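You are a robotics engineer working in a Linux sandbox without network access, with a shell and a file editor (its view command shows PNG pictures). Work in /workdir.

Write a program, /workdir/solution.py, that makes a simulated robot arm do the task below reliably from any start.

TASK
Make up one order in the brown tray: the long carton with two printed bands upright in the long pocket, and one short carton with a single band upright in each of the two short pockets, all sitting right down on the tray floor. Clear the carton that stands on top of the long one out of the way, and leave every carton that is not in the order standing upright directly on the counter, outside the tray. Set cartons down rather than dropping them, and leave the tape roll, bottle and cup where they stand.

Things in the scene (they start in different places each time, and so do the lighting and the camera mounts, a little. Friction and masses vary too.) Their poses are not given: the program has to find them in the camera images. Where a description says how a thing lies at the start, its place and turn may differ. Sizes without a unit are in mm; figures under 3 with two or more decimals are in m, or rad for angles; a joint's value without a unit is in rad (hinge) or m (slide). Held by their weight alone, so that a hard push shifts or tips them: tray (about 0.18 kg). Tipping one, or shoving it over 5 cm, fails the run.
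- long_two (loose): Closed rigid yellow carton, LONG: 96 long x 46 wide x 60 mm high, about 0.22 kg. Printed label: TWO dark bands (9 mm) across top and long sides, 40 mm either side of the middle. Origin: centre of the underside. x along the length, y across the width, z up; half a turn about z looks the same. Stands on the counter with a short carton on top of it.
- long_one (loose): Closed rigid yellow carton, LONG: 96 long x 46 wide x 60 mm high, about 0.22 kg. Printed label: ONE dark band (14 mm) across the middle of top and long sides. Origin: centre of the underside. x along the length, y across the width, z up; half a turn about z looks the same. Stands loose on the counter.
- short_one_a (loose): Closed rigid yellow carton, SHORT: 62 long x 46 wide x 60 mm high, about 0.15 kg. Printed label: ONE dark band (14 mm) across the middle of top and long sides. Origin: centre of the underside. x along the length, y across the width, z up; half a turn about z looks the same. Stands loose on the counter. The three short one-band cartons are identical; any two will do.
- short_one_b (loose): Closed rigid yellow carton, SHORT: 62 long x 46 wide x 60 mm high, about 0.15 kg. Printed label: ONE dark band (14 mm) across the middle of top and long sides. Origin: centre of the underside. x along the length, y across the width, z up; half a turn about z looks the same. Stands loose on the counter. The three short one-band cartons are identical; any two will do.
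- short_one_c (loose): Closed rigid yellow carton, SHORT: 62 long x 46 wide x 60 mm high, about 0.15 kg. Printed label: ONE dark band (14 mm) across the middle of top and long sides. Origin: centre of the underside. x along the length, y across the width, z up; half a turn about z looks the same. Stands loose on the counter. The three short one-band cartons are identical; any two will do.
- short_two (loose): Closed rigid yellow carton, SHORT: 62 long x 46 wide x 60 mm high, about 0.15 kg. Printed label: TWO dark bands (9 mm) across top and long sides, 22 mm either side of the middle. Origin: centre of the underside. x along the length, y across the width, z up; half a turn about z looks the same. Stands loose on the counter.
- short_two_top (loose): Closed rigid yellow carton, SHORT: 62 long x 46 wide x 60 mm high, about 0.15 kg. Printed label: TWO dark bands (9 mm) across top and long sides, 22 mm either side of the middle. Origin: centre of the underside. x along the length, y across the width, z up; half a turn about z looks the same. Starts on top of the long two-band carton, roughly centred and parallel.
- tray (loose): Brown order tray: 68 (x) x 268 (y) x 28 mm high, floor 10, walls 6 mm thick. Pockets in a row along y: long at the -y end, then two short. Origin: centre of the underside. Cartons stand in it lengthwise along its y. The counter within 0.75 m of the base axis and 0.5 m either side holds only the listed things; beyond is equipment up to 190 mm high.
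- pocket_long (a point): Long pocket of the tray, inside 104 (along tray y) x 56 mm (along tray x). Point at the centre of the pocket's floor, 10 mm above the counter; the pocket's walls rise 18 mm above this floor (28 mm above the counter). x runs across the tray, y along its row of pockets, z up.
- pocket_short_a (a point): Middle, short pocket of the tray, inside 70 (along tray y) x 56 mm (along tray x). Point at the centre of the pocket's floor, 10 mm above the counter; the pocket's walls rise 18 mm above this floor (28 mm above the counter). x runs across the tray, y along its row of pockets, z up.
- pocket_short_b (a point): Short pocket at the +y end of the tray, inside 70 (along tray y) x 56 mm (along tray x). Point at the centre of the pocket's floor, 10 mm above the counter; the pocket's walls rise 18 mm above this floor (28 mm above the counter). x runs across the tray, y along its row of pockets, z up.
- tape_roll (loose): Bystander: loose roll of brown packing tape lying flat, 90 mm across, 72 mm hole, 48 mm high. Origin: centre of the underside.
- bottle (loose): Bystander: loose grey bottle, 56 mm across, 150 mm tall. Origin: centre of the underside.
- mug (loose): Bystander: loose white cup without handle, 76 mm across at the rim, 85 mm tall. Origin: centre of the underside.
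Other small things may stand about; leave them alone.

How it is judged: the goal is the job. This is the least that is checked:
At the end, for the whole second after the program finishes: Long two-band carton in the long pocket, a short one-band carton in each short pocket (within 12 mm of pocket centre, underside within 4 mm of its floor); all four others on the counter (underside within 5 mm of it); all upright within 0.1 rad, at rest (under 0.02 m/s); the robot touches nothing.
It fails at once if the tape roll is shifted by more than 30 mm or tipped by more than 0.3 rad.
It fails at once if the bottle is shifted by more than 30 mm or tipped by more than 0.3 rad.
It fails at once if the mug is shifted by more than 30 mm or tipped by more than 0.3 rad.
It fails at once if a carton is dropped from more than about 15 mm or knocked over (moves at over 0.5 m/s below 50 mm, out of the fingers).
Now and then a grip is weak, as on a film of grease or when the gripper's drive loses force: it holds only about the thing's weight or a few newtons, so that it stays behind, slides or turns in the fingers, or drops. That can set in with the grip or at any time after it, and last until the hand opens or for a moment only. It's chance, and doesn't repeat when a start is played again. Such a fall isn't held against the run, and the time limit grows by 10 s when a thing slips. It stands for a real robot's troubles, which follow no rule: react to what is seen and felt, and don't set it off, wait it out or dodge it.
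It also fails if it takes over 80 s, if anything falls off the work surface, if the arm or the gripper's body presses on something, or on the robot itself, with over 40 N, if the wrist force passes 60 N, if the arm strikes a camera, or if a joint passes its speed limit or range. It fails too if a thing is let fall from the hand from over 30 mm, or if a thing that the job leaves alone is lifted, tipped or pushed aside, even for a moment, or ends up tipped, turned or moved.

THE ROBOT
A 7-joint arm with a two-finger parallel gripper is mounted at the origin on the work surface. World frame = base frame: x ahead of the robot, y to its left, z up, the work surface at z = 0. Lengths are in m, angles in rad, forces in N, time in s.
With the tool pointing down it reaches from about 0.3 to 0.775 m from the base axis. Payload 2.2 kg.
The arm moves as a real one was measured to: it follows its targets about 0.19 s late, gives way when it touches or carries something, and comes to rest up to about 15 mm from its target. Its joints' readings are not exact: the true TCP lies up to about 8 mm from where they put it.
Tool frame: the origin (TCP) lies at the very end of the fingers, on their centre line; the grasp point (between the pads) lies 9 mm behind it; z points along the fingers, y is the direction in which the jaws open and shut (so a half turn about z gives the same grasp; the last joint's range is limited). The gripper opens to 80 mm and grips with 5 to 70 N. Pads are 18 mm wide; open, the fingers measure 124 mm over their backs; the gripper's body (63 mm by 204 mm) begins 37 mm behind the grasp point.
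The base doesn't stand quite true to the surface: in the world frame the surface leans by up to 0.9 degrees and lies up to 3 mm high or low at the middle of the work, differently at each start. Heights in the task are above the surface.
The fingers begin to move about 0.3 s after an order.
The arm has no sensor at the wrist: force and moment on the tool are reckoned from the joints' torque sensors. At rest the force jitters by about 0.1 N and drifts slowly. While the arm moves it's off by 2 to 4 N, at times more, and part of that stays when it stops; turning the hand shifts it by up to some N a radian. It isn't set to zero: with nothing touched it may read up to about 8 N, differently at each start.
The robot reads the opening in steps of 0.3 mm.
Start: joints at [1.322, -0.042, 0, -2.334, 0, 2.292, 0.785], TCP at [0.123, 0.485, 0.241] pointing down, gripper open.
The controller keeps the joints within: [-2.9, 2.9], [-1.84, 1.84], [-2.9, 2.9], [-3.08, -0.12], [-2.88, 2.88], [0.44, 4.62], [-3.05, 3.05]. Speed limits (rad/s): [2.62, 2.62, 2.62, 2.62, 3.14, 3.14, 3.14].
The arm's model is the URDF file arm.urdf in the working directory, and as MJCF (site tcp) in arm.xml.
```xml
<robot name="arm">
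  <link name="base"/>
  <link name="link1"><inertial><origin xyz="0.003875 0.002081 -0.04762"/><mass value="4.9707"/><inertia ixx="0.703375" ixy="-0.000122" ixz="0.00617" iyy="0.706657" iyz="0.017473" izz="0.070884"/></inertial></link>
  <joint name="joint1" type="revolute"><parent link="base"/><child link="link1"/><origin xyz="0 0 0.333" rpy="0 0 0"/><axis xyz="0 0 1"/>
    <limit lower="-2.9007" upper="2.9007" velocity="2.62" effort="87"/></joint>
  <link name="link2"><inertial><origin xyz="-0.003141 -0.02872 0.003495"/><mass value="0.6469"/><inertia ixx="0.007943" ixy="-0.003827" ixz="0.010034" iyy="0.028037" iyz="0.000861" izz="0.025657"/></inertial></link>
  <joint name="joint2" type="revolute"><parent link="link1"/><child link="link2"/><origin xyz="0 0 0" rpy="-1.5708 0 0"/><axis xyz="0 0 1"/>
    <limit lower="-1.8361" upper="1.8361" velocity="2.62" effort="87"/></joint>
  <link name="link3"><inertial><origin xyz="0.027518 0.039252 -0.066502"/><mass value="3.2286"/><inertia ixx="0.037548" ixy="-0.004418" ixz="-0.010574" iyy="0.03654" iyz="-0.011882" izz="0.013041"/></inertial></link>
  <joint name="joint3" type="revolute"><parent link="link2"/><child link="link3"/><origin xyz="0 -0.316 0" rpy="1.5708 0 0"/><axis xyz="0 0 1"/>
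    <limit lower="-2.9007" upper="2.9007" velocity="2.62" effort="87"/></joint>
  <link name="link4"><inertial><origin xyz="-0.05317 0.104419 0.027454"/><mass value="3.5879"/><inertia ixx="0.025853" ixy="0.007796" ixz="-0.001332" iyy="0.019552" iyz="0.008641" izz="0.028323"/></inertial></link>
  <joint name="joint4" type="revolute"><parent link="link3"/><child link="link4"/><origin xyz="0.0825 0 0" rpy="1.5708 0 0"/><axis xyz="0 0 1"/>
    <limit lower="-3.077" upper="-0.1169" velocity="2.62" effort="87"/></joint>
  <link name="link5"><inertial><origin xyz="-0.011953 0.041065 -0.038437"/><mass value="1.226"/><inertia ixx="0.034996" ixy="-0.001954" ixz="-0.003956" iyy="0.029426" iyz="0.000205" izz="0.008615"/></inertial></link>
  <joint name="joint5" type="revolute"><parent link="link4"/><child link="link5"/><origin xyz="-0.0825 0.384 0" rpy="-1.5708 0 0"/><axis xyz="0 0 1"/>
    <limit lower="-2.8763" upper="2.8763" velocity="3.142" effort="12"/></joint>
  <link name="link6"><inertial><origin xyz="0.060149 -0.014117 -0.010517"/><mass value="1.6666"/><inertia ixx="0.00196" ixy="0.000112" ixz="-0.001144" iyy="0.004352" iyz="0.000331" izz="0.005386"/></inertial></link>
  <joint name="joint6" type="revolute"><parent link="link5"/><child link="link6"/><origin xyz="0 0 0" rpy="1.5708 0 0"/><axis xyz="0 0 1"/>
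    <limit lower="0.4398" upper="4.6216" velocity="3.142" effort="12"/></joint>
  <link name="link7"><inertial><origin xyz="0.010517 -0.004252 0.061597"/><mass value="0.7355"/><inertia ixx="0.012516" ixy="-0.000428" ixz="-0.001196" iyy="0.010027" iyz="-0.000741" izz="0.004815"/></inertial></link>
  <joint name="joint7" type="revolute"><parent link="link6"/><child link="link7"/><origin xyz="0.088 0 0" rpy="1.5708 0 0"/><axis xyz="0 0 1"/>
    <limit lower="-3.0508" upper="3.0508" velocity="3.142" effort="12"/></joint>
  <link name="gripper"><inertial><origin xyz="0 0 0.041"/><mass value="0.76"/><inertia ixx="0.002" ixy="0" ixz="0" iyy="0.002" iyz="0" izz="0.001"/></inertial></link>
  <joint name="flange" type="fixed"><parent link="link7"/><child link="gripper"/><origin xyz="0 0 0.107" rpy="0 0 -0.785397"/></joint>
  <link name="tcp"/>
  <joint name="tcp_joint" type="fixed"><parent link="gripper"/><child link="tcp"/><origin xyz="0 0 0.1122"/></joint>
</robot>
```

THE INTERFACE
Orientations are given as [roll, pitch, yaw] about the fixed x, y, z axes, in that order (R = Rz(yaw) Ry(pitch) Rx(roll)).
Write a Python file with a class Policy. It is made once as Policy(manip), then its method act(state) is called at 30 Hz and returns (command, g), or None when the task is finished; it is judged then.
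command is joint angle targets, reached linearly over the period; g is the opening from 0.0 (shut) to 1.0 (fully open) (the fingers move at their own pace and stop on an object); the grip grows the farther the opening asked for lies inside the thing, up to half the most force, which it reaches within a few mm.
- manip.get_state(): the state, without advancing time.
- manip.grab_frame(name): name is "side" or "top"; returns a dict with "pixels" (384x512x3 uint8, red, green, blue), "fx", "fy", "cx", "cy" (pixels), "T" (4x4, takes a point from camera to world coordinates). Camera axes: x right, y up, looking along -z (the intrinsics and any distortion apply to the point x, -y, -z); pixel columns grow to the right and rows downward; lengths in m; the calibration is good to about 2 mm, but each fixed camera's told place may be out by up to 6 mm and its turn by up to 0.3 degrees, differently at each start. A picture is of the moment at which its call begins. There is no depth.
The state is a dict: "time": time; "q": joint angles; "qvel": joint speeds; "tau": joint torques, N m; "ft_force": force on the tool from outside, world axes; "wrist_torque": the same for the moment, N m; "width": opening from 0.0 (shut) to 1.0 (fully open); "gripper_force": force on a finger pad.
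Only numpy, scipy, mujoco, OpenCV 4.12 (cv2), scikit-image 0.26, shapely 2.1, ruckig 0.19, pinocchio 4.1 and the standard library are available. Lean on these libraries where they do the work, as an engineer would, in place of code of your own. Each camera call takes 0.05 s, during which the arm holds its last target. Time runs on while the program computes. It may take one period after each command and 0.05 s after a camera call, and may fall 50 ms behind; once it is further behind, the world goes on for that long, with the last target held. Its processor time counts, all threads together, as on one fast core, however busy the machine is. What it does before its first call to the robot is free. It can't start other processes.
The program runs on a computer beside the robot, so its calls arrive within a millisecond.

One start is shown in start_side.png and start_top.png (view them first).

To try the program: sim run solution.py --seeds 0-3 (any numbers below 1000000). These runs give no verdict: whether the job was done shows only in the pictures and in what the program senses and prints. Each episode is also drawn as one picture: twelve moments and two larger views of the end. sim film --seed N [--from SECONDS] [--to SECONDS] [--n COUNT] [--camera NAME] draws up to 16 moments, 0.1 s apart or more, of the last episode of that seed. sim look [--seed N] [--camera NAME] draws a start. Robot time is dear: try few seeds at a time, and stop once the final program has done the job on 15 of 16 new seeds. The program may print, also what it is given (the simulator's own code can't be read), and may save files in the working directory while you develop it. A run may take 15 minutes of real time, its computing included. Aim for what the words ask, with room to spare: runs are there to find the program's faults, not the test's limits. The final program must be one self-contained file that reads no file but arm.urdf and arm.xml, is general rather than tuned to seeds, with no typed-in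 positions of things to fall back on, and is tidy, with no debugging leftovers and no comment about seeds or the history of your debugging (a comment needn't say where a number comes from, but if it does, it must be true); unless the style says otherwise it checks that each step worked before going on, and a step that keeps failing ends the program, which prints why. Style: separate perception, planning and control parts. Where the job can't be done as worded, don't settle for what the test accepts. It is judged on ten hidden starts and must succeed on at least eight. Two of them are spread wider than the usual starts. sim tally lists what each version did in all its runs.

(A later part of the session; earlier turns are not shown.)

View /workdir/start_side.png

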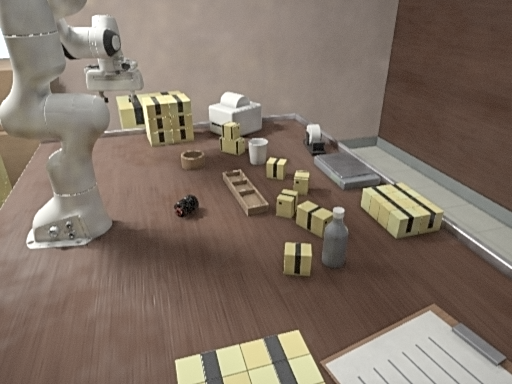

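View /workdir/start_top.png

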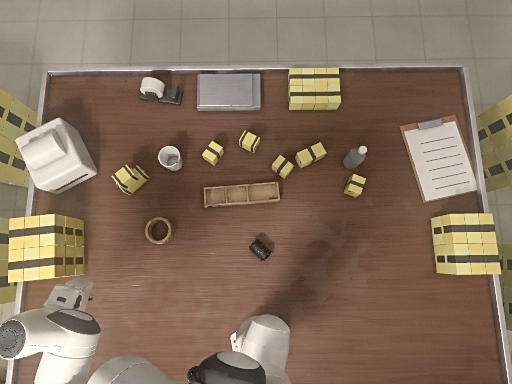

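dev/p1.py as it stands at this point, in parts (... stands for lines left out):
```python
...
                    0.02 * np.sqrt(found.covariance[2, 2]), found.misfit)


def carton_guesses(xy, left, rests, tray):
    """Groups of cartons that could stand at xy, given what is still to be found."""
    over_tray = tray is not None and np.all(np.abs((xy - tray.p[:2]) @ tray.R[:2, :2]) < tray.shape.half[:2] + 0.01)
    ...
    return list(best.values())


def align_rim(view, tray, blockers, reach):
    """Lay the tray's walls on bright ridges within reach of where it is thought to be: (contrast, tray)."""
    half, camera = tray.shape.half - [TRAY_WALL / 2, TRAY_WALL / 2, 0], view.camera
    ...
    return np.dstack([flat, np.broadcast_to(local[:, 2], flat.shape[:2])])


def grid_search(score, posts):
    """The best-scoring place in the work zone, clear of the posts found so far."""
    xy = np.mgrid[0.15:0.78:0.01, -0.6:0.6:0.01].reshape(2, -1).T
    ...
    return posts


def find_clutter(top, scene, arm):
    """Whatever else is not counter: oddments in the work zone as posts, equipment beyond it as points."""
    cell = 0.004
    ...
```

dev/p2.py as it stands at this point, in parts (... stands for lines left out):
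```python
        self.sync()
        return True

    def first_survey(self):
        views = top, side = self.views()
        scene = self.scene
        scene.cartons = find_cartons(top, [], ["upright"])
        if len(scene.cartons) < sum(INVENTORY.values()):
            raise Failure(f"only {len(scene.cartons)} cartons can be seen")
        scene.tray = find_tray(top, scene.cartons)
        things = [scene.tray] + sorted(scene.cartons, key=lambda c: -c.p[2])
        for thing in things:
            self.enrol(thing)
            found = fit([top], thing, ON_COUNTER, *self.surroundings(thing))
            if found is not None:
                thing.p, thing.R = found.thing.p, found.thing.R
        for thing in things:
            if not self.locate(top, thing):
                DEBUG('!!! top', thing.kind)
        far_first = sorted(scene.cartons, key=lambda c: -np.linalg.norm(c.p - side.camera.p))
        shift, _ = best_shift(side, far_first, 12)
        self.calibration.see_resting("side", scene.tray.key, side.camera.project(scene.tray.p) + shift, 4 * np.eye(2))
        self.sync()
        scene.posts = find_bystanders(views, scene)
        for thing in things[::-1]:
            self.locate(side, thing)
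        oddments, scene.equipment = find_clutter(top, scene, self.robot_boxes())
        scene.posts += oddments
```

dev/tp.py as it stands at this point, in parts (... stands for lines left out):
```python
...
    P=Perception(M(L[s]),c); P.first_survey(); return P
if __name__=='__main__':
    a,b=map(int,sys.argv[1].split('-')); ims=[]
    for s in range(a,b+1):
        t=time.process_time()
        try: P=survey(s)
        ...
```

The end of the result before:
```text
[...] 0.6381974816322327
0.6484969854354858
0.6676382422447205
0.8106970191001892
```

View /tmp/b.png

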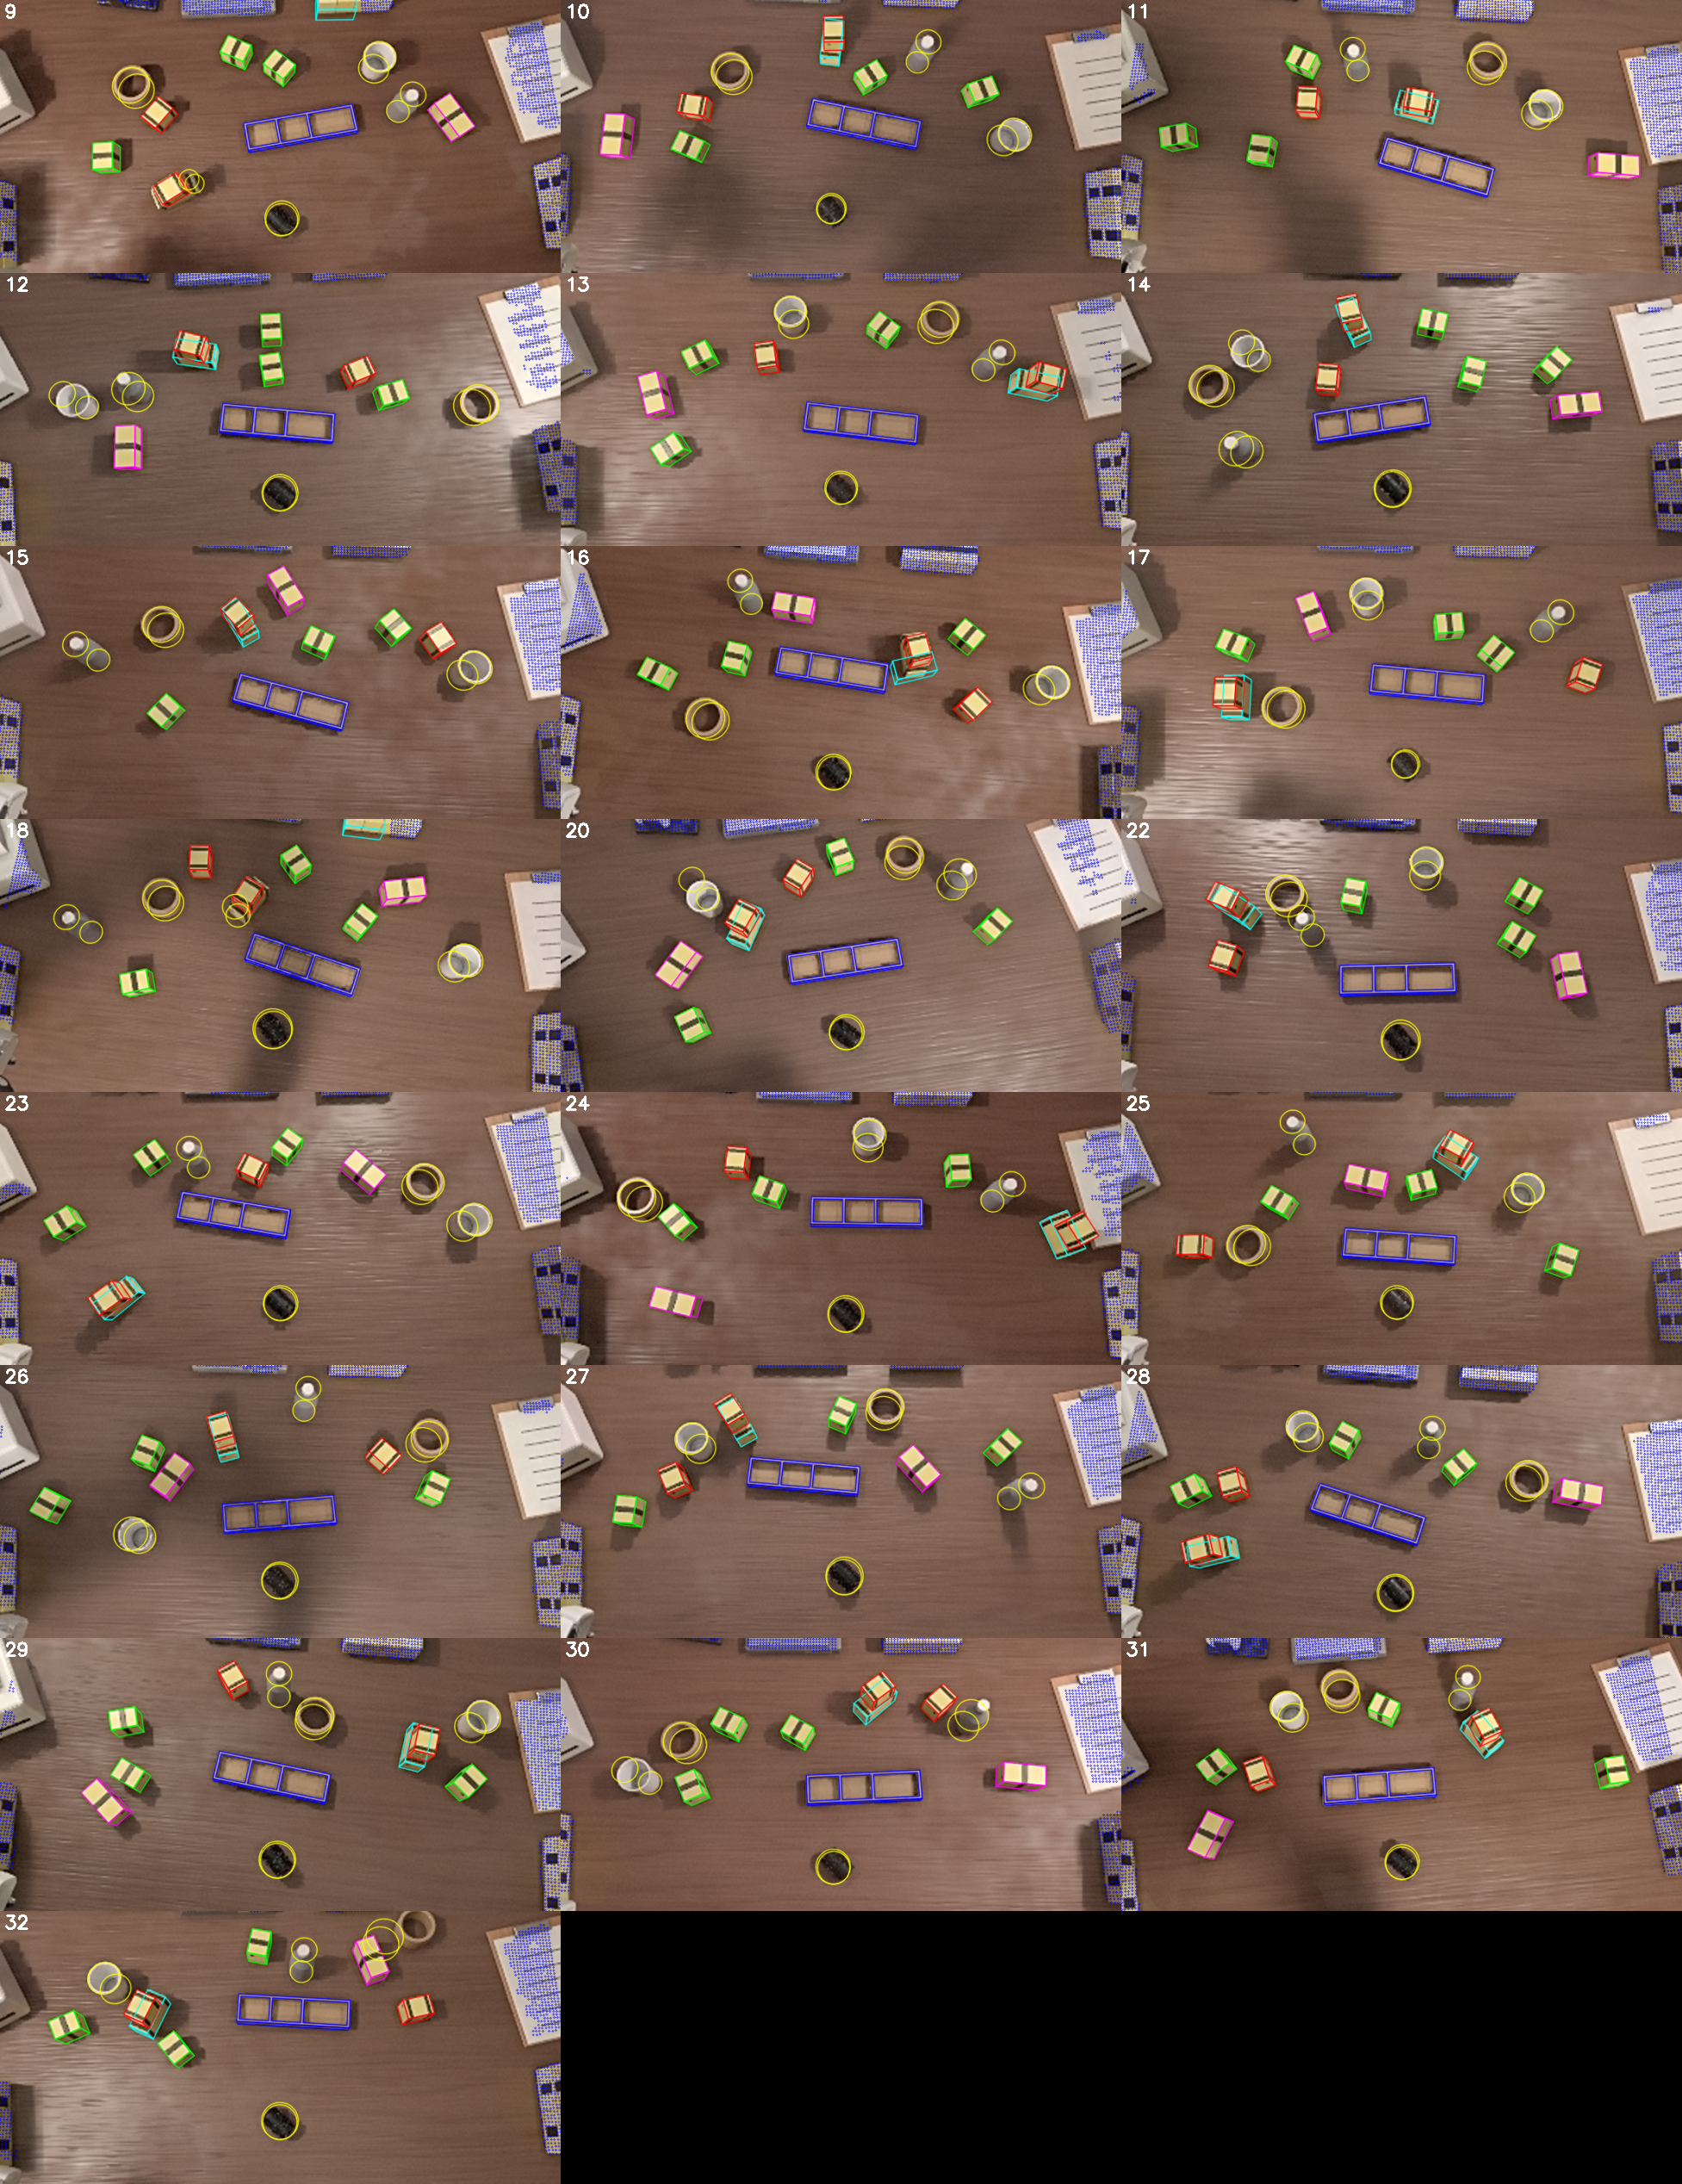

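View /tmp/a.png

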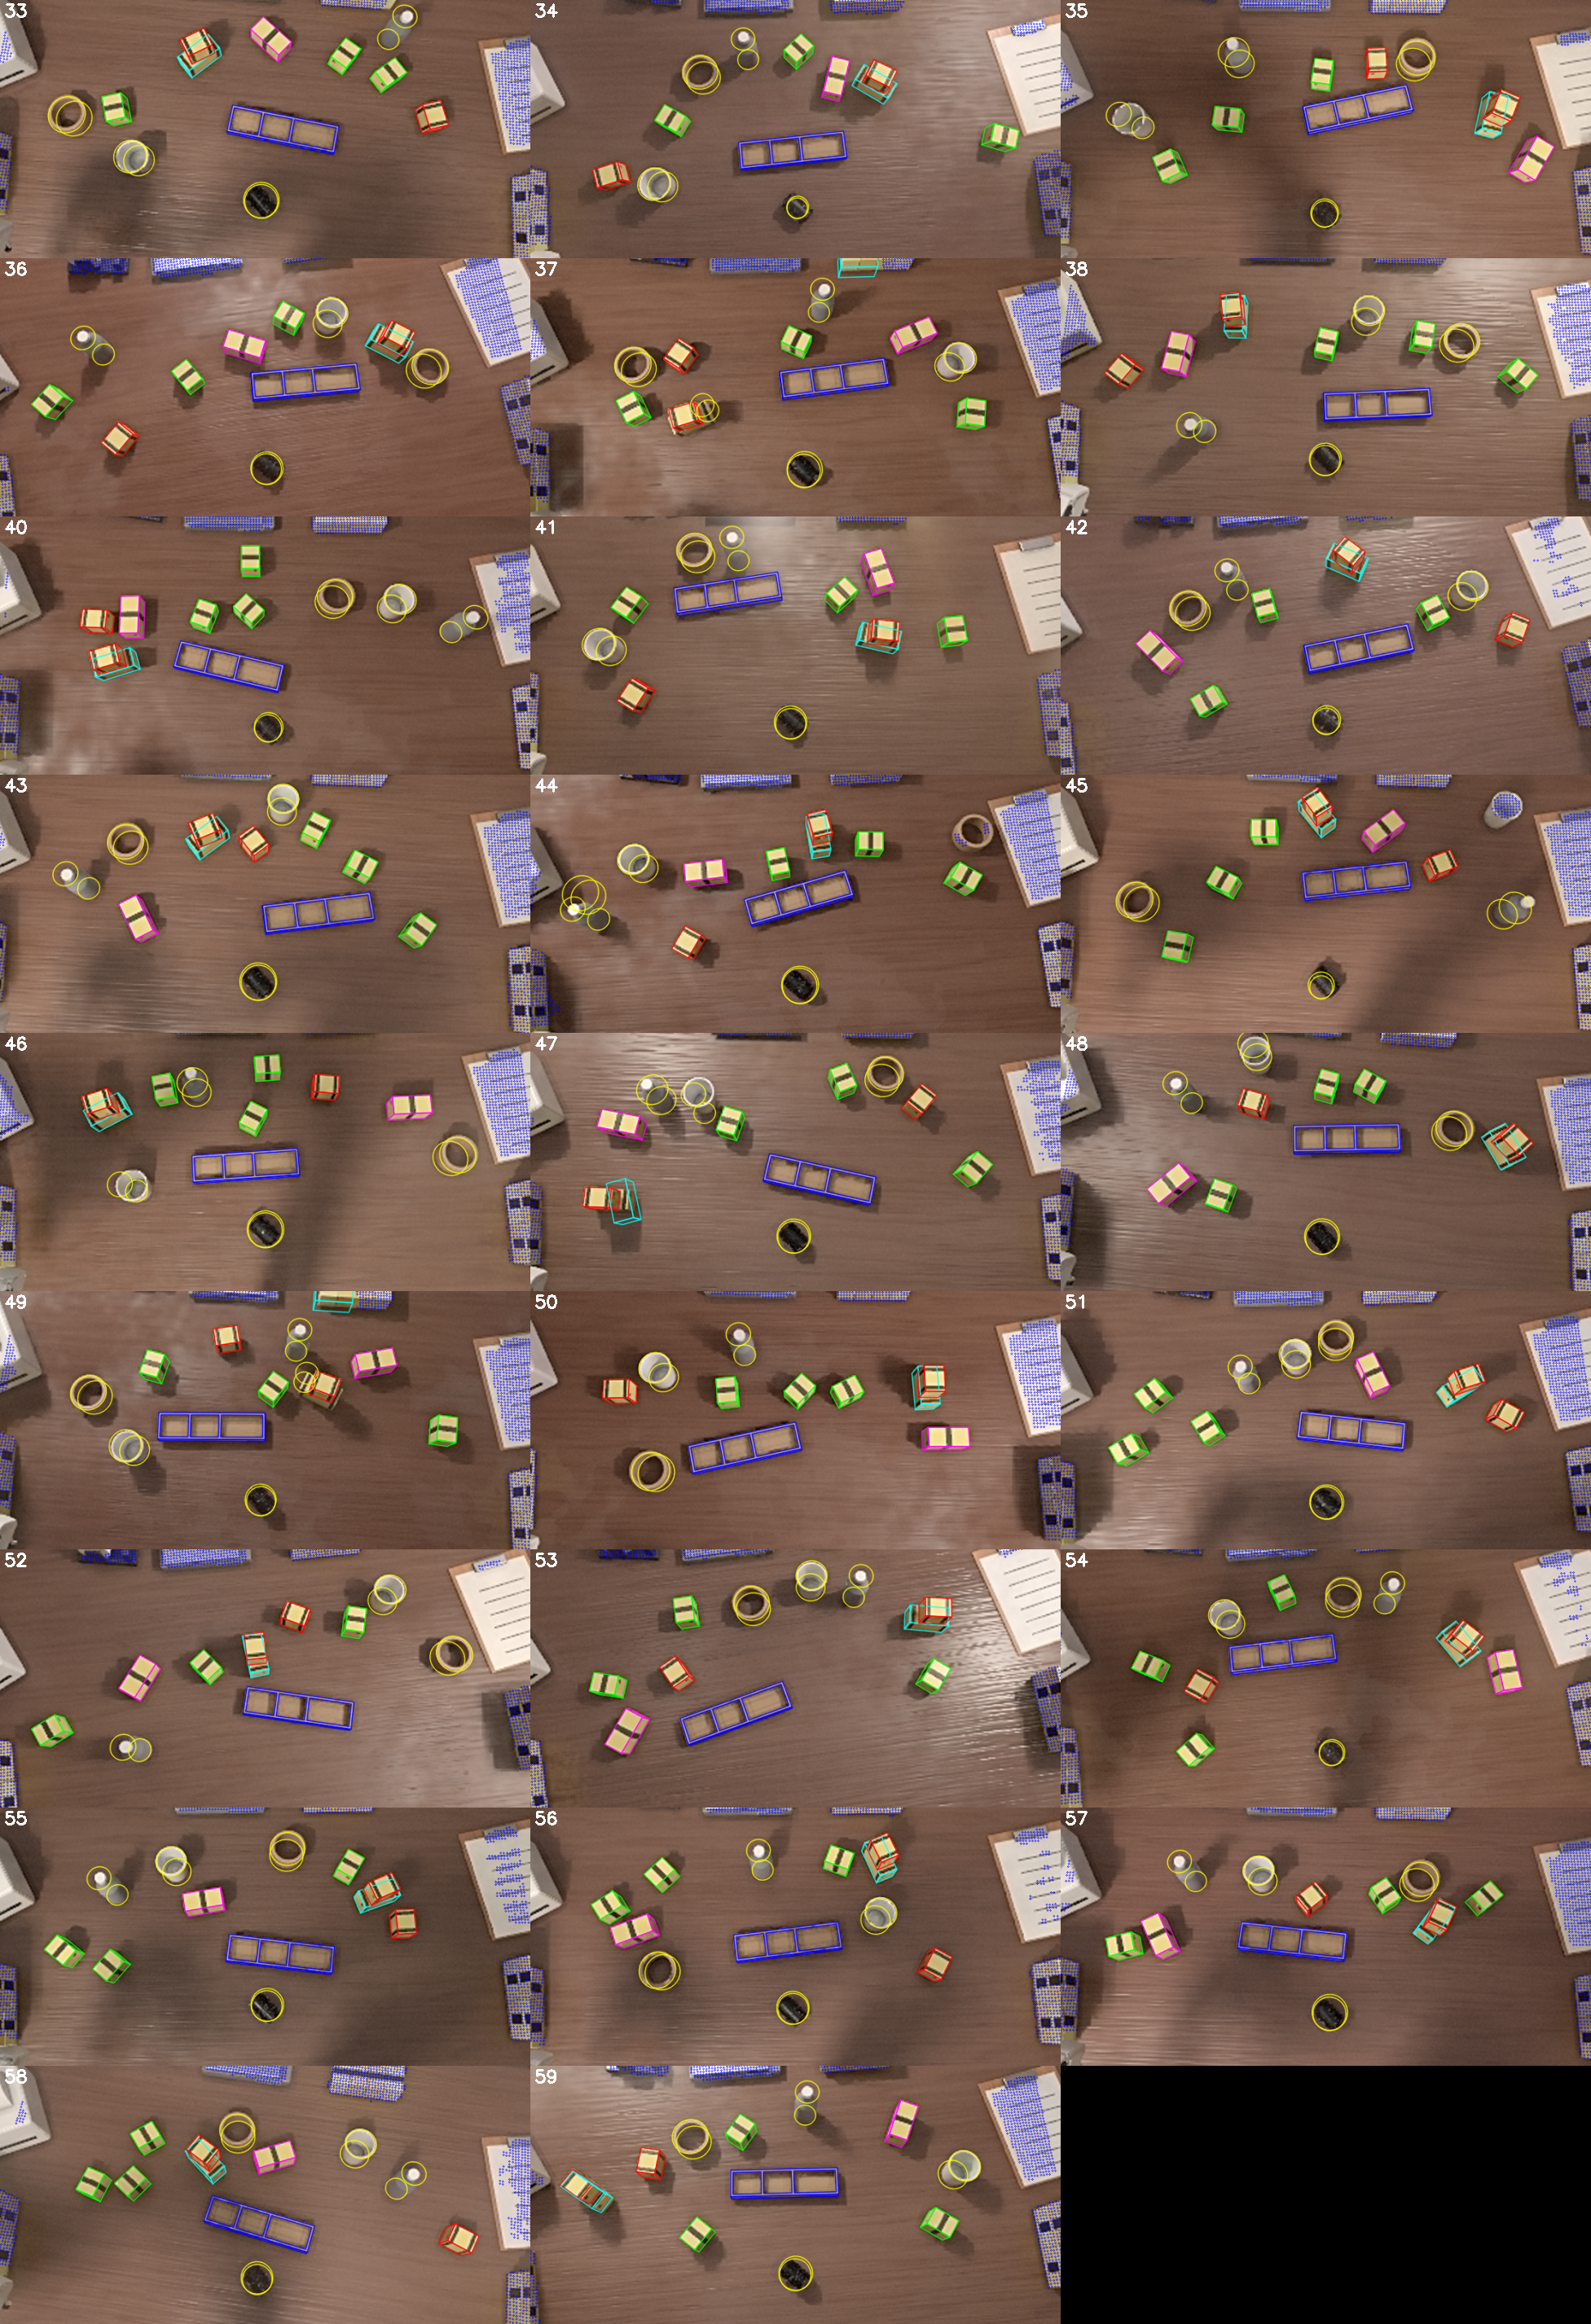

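```bash
cd /workdir; python - <<'E'
s=open('dev/p1.py').read()
a=s.index("def carton_guesses("); b=s.index("def align_rim")
s=s[:a]+'''def carton_guesses(xy, sorts, tray):
    """Cartons of each (kinds, rest) that could stand at xy; two kinds make a stack."""
    over_tray = tray is not None and np.all(np.abs((xy - tray.p[:2]) @ tray.R[:2, :2]) < tray.shape.half[:2])
    for kinds, rest in sorts:
        for yaw in np.arange(0, np.pi if rest in ("upright", "inverted") else 2 * np.pi, np.pi / 12):
            yield (kinds, rest), [resting(kind, xy, yaw, TRAY_FLOOR * over_tray + CARTON_HEIGHT * i, rest)
                                  for i, kind in enumerate(kinds)]


def yellow_blobs(top, taken):
    """Centre and bounding box of each yellow patch in the work zone that is not yet accounted for."""
    counter = top.camera.project(np.mgrid[0.2:0.7:0.005, -0.5:0.5:0.005, 0.04:1].reshape(3, -1).T[None, ::2])
    yellow = (top.yellow > 0.45 * np.percentile(sample(top.yellow, counter), 99)) & ~taken
    blobs = cv2.morphologyEx(yellow.astype(np.uint8), cv2.MORPH_CLOSE, np.ones((5, 5), np.uint8))
    _, _, stats, centres = cv2.connectedComponentsWithStats(blobs)
    keep = (stats[:, cv2.CC_STAT_AREA] > 60) & (stats[:, cv2.CC_STAT_AREA] < 2500)
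    keep &= in_zone(top.camera.on_plane(centres, 0.05), 0.08)
    return [(centre, tuple(stat[:4])) for centre, stat in zip(centres[keep], stats[keep])]


def match_blob(top, centre, bounds, taken, sorts, tray):
    """The best-matching cartons of each sort for one yellow blob, with their scores."""
    camera, best = top.camera, {}
    reach = max(4, int(max(bounds[2:])) // 2 - 5)

    def ignored(uv):
        return taken[uv[:, 1].astype(int), uv[:, 0].astype(int)]

    for sort, group in carton_guesses(camera.on_plane(centre, 0.05)[0, :2], sorts, tray):
        shift, score = best_shift(top, group, reach, ignored)
        if sort not in best or score > best[sort][0]:
            a, b = camera.on_plane([centre, centre + shift], 0.05)
            best[sort] = score, [replace(c, p=c.p + b - a) for c in group]
    return sorted(best.values(), key=lambda match: -match[0])


def find_cartons(top):
    """Explain the yellow in the top picture by the stack and the loose cartons, best match first."""
    found, tried, left = [], {}, Counter(INVENTORY)
    sorts = [(("long_two", "short_two"), "upright")]
    sorts += [((kind,), "upright") for kind in INVENTORY if kind != "long_two"]
    left["short_two"] -= 1
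    while +left:
        taken, matches = top.silhouette([c.box for c in found], 0.006), []
        for centre, bounds in yellow_blobs(top, taken):
            if bounds not in tried:
                tried[bounds] = match_blob(top, centre, bounds, taken, sorts, None)
            matches += [match for match in tried[bounds] if left[match[1][0].kind] > 0]
        if not matches:
            raise Failure(f"only {len(found)} of the cartons can be seen")
        score, group = max(matches, key=lambda match: match[0])
        DEBUG('  found', [c.kind for c in group], group[0].p, score)
        found += group
        left[group[0].kind] -= 1
    return found


'''+s[b:]
a=s.index("def grid_search("); b=s.index("def find_clutter")
s=s[:a]+'''def peak(score, xy, span, step):
    """The best-scoring place within span of xy, and its score."""
    places = xy + np.mgrid[-span:span + 1e-9:step, -span:span + 1e-9:step].reshape(2, -1).T
    scores = score(places)
    return places[scores.argmax()], scores.max()


def find_bystanders(views, scene):
    """The mug and the bottle are grey shapes on the red-brown counter; the tape roll is a pale ring."""
    top, maps = views[0], []
    for view in views:
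        counter = view.camera.project(np.mgrid[0.2:0.7:0.03, -0.4:0.4:0.03, 0:1].reshape(3, -1).T[None])
        red, light = np.median(sample(view.red, counter)), np.median(sample(view.light, counter))
        grey = np.clip(1 - view.red / red, 0, 0.8) * (view.yellow < 25) * (view.light > 0.5 * light)
        maps.append((view.camera, grey.astype(np.float32)))

    def grey_score(xy, name):
        total = 0
        for camera, grey in maps:
            inner, outer = (sample(grey, camera.project(outline_points(xy, ROUND_THINGS[name], camera, grow)))
                            for grow in (-0.005, 0.006))
            total = total + (inner - 0.8 * outer).mean(1)
        return total

    def brightness(xy):
        axis = np.array([[[*xy, z] for z in (0.03, 0.05, 0.07)]])
        return np.mean([np.log(sample(view.light, view.camera.project(axis))) for view in views])

    places = np.mgrid[0.15:0.84:0.012, -0.6:0.6:0.012].reshape(2, -1).T
    places = places[in_zone(places, 0.08)]
    scores = np.maximum(grey_score(places, "mug"), grey_score(places, "bottle"))
    first = places[scores.argmax()]
    second = places[np.argmax(scores * (np.linalg.norm(places - first, axis=1) > 0.06))]
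    options = []
    for pair in ((first, second), (second, first)):
        (mug, a), (bottle, b) = (peak(lambda at: grey_score(at, name), xy, 0.024, 0.002)
                                 for name, xy in zip(("mug", "bottle"), pair))
        options.append((a + b + brightness(mug) - brightness(bottle), {"mug": mug, "bottle": bottle}))
    DEBUG('  grey', [round(o[0], 2) for o in options])
    found = max(options, key=lambda option: option[0])[1]

    def post(name):
        return Post(found[name], max(r for _, r in ROUND_THINGS[name]), ROUND_THINGS[name][-1][0])

    others = [t.box for t in scene.cartons + [scene.tray, post("mug")]]
    pale = np.where(top.silhouette(others, 0.004), np.nan, top.yellow + 0.3 * top.light)

    def ring_score(xy):
        height, radius = ROUND_THINGS["tape"][-1]
        angles = np.arange(20) * np.pi / 10
        rim, hole, around = (
            sample(pale, top.camera.project(np.c_[xy, np.full(len(xy), height)][:, None]
                                            + r * np.c_[np.cos(angles), np.sin(angles), 0 * angles]))
            for r in ((radius + TAPE_HOLE_RADIUS) / 2, TAPE_HOLE_RADIUS - 0.009, radius + 0.009))
        return np.clip(np.nan_to_num(rim - np.maximum(hole, around)), -15, 15).mean(1)

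    places = np.r_[places, places + 0.006]
    found["tape"], _ = peak(ring_score, places[ring_score(places).argmax()], 0.008, 0.002)
    return [post(name) for name in found]


'''+s[b:]
open('dev/p1.py','w').write(s)
s=open('dev/p2.py').read()
a=s.index("    def first_survey")
s=s[:a]+'''    def first_survey(self):
        views = top, side = self.views()
        scene = self.scene
        scene.cartons = find_cartons(top)
        scene.tray = find_tray(top, scene.cartons)
        in_view = [c for c in scene.cartons if c.kind != "long_two"]
        for carton in in_view:
            found = fit([top], carton, ON_COUNTER, [c.box for c in in_view if c is not carton])
            if found is not None:
                carton.p, carton.R = found.thing.p, found.thing.R
        for thing in in_view + [scene.tray]:
            self.enrol(thing)
            if not self.locate(top, thing):
                raise Failure(f"the {thing.kind} in the top picture does not match its model")
        far_first = sorted(scene.cartons, key=lambda c: -np.linalg.norm(c.p - side.camera.p))
        shift, _ = best_shift(side, far_first, 12)
        self.calibration.see_resting("side", scene.tray.key, side.camera.project(scene.tray.p) + shift, 4 * np.eye(2))
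        self.sync()
        scene.posts = find_bystanders(views, scene)
        for thing in in_view + [scene.tray]:
            self.locate(side, thing)
        oddments, scene.equipment = find_clutter(top, scene, self.robot_boxes())
        scene.posts += oddments
'''
open('dev/p2.py','w').write(s)
E
export OMP_NUM_THREADS=1; python dev/tp.py 0-59 -v > /tmp/log; grep "  grey" /tmp/log | sed 's/np.float32//g' | tr '\n' ' '; grep -E "^[0-9]" /tmp/log | cut -c1-14| tr '\n' ' '; grep found /tmp/log | sort -k1.60 | awk '{print $NF}' | sort | head -5
sed -i 's/a,b=map(int,sys.argv\[1\].split(.-.)); ims=\[\]/ims=[]; sel=range(int(sys.argv[1].split("-")[0]),int(sys.argv[1].split("-")[1])+1) if "-" in sys.argv[1] else map(int,sys.argv[1].split(","))/; s/for s in range(a,b+1):/for s in sel:/' dev/tp.py;  python dev/tp.py 9,12,14,16,18,19,20,21,30,32,35,37,39,44,45,46,47,49,59,24,6 -t >/dev/null
```

View /tmp/a.png

```text
  grey [(0.77), (2.12)]   grey [(0.82), (1.71)]   grey [(0.52), (1.51)]   grey [(0.27), (1.76)]   grey [(0.95), (1.42)]   grey [(0.99), (1.86)]   grey [(0.79), (1.2)]   grey [(1.97), (0.73)]   grey [(1.83), (1.23)]   grey [(1.7), (1.0)]   grey [(1.67), (0.84)]   grey [(1.8), (0.9)]   grey [(0.75), (1.39)]   grey [(1.35), (0.93)]   grey [(0.64), (1.47)]   grey [(1.66), (0.94)]   grey [(1.92), (1.09)]   grey [(0.72), (1.73)]   grey [(1.91), (0.56)]   grey [(1.95), (0.92)]   grey [(0.79), (1.44)]   grey [(0.48), (1.42)]   grey [(1.67), (0.48)]   grey [(1.83), (0.59)]   grey [(1.01), (1.84)]   grey [(1.76), (1.0)]   grey [(1.03), (1.25)]   grey [(0.73), (1.85)]   grey [(0.39), (2.02)]   grey [(1.54), (0.58)]   grey [(0.66), (1.71)]   grey [(1.65), (0.7)]   grey [(1.39), (0.49)]   grey [(0.97), (2.03)]   grey [(0.51), (1.64)]   grey [(0.91), (1.38)]   grey [(0.59), (1.84)]   grey [(0.86), (1.58)]   grey [(0.51), (1.54)]   grey [(0.73), (2.06)]   grey [(0.74), (1.72)]   grey [(0.6), (1.54)]   grey [(1.86), (0.76)]   grey [(1.64), (0.78)]   grey [(1.66), (0.64)]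   grey [(0.76), (1.76)]   grey [(0.78), (1.69)]   grey [(0.57), (1.43)]   grey [(0.51), (1.53)]   grey [(0.78), (1.49)]   grey [(0.92), (1.74)]   grey [(0.73), (1.42)]   grey [(1.73), (0.91)]   grey [(1.42), (0.7)]   grey [(1.65), (0.84)]   grey [(0.88), (1.57)]   grey [(0.95), (2.11)]   grey [(1.6), (0.64)]   grey [(1.65), (0.79)]   grey [(1.86), (0.53)] 0 cpu 1.62 4 [ 1 cpu 1.56 4 [ 2 cpu 2.17 4 [ 3 cpu 1.73 4 [ 4 cpu 1.67 4 [ 5 cpu 1.58 4 [ 6 cpu 1.59 4 [ 7 cpu 1.54 4 [ 8 cpu 1.53 4 [ 9 cpu 1.45 4 [ 10 cpu 1.42 4  11 cpu 1.86 3  12 cpu 1.59 4  13 cpu 1.62 4  14 cpu 1.62 4  15 cpu 1.62 3  16 cpu 1.77 4  17 cpu 1.72 4  18 cpu 1.53 4  19 cpu 1.40 4  20 cpu 1.46 4  21 cpu 1.71 4  22 cpu 1.77 4  23 cpu 1.68 4  24 cpu 1.74 4  25 cpu 1.50 4  26 cpu 1.43 4  27 cpu 1.60 4  28 cpu 1.61 4  29 cpu 1.53 4  30 cpu 1.53 4  31 cpu 1.52 4  32 cpu 1.41 4  33 cpu 1.53 4  34 cpu 1.65 4  35 cpu 2.20 4  36 cpu 1.97 4  37 cpu 2.00 4  38 cpu 1.99 4  39 cpu 1.96 4  40 cpu 1.79 4  41 cpu 1.71 4  42 cpu 1.74 4  43 cpu 1.77 4  44 cpu 1.42 4  45 cpu 1.36 4  46 cpu 1.27 4  47 cpu 1.41 4  48 cpu 1.50 4  49 cpu 1.48 4  50 cpu 1.47 3  51 cpu 1.62 4  52 cpu 1.49 3  53 cpu 1.41 3  54 cpu 1.57 4  55 cpu 1.42 4  56 cpu 1.46 4  57 cpu 1.56 4  58 cpu 1.89 4  59 cpu 1.97 4  0.8626894950866699
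0.8759374022483826
0.8767667412757874
0.8838870525360107
0.8865135908126831
```

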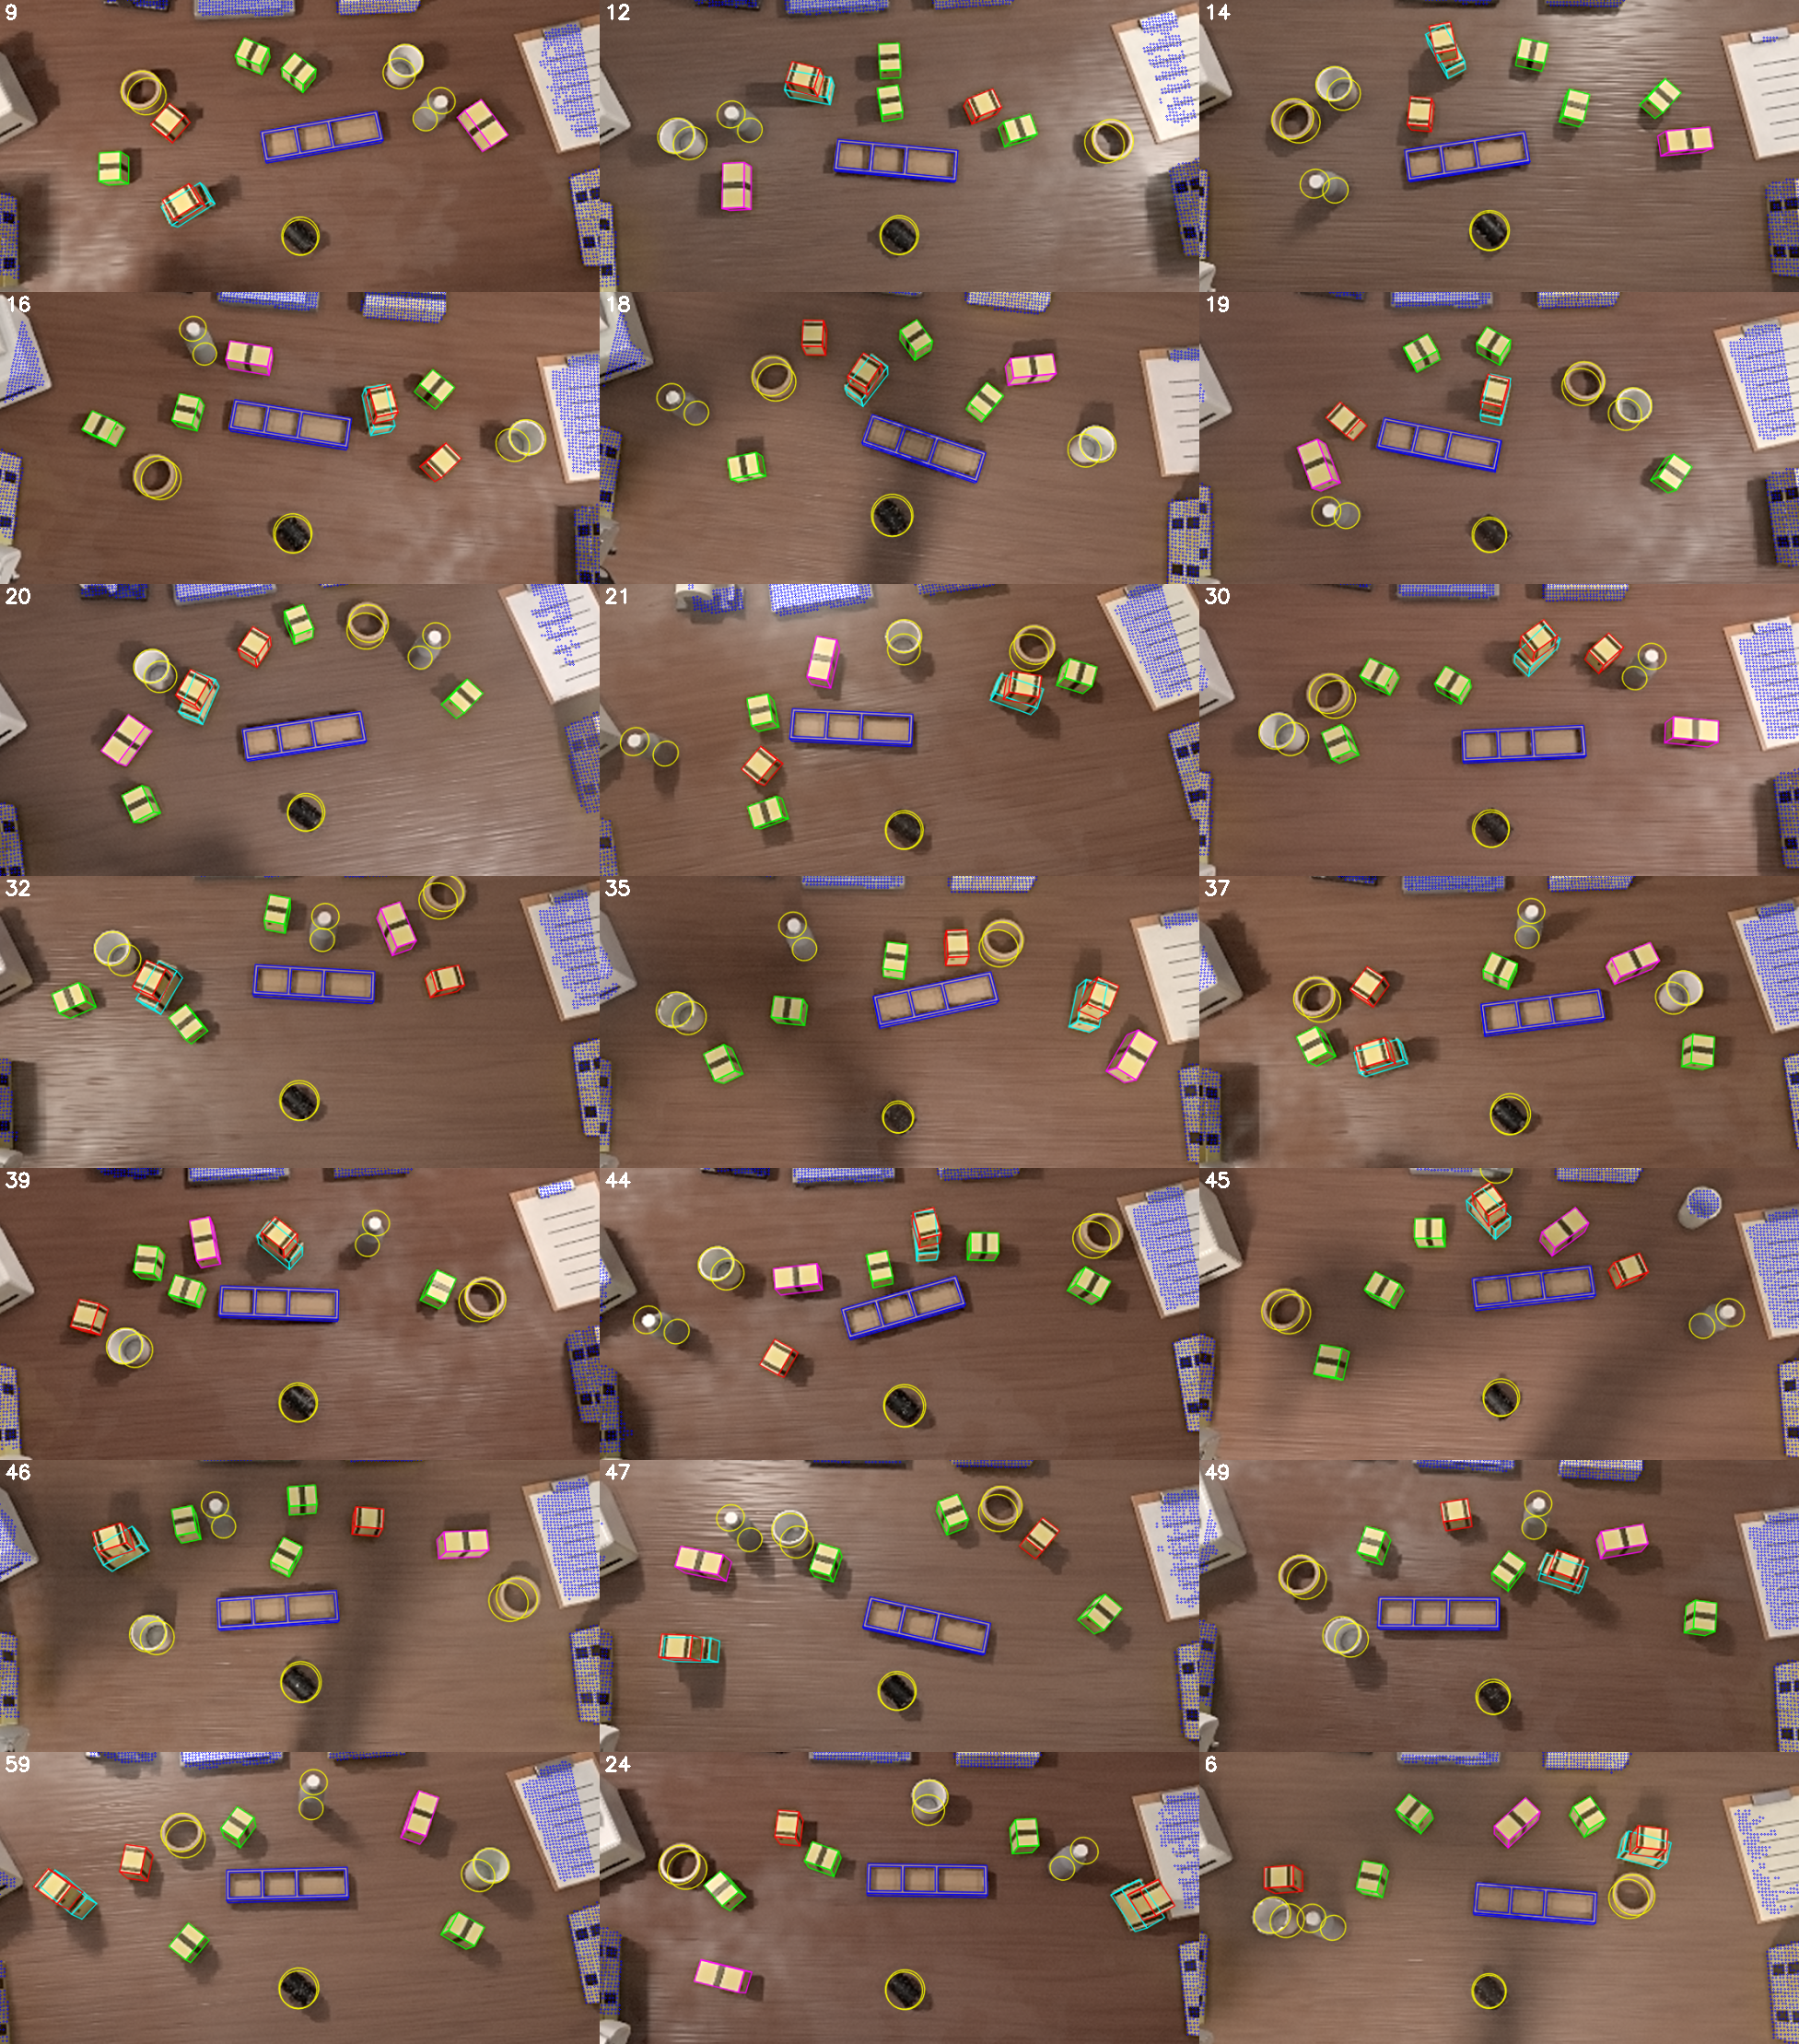

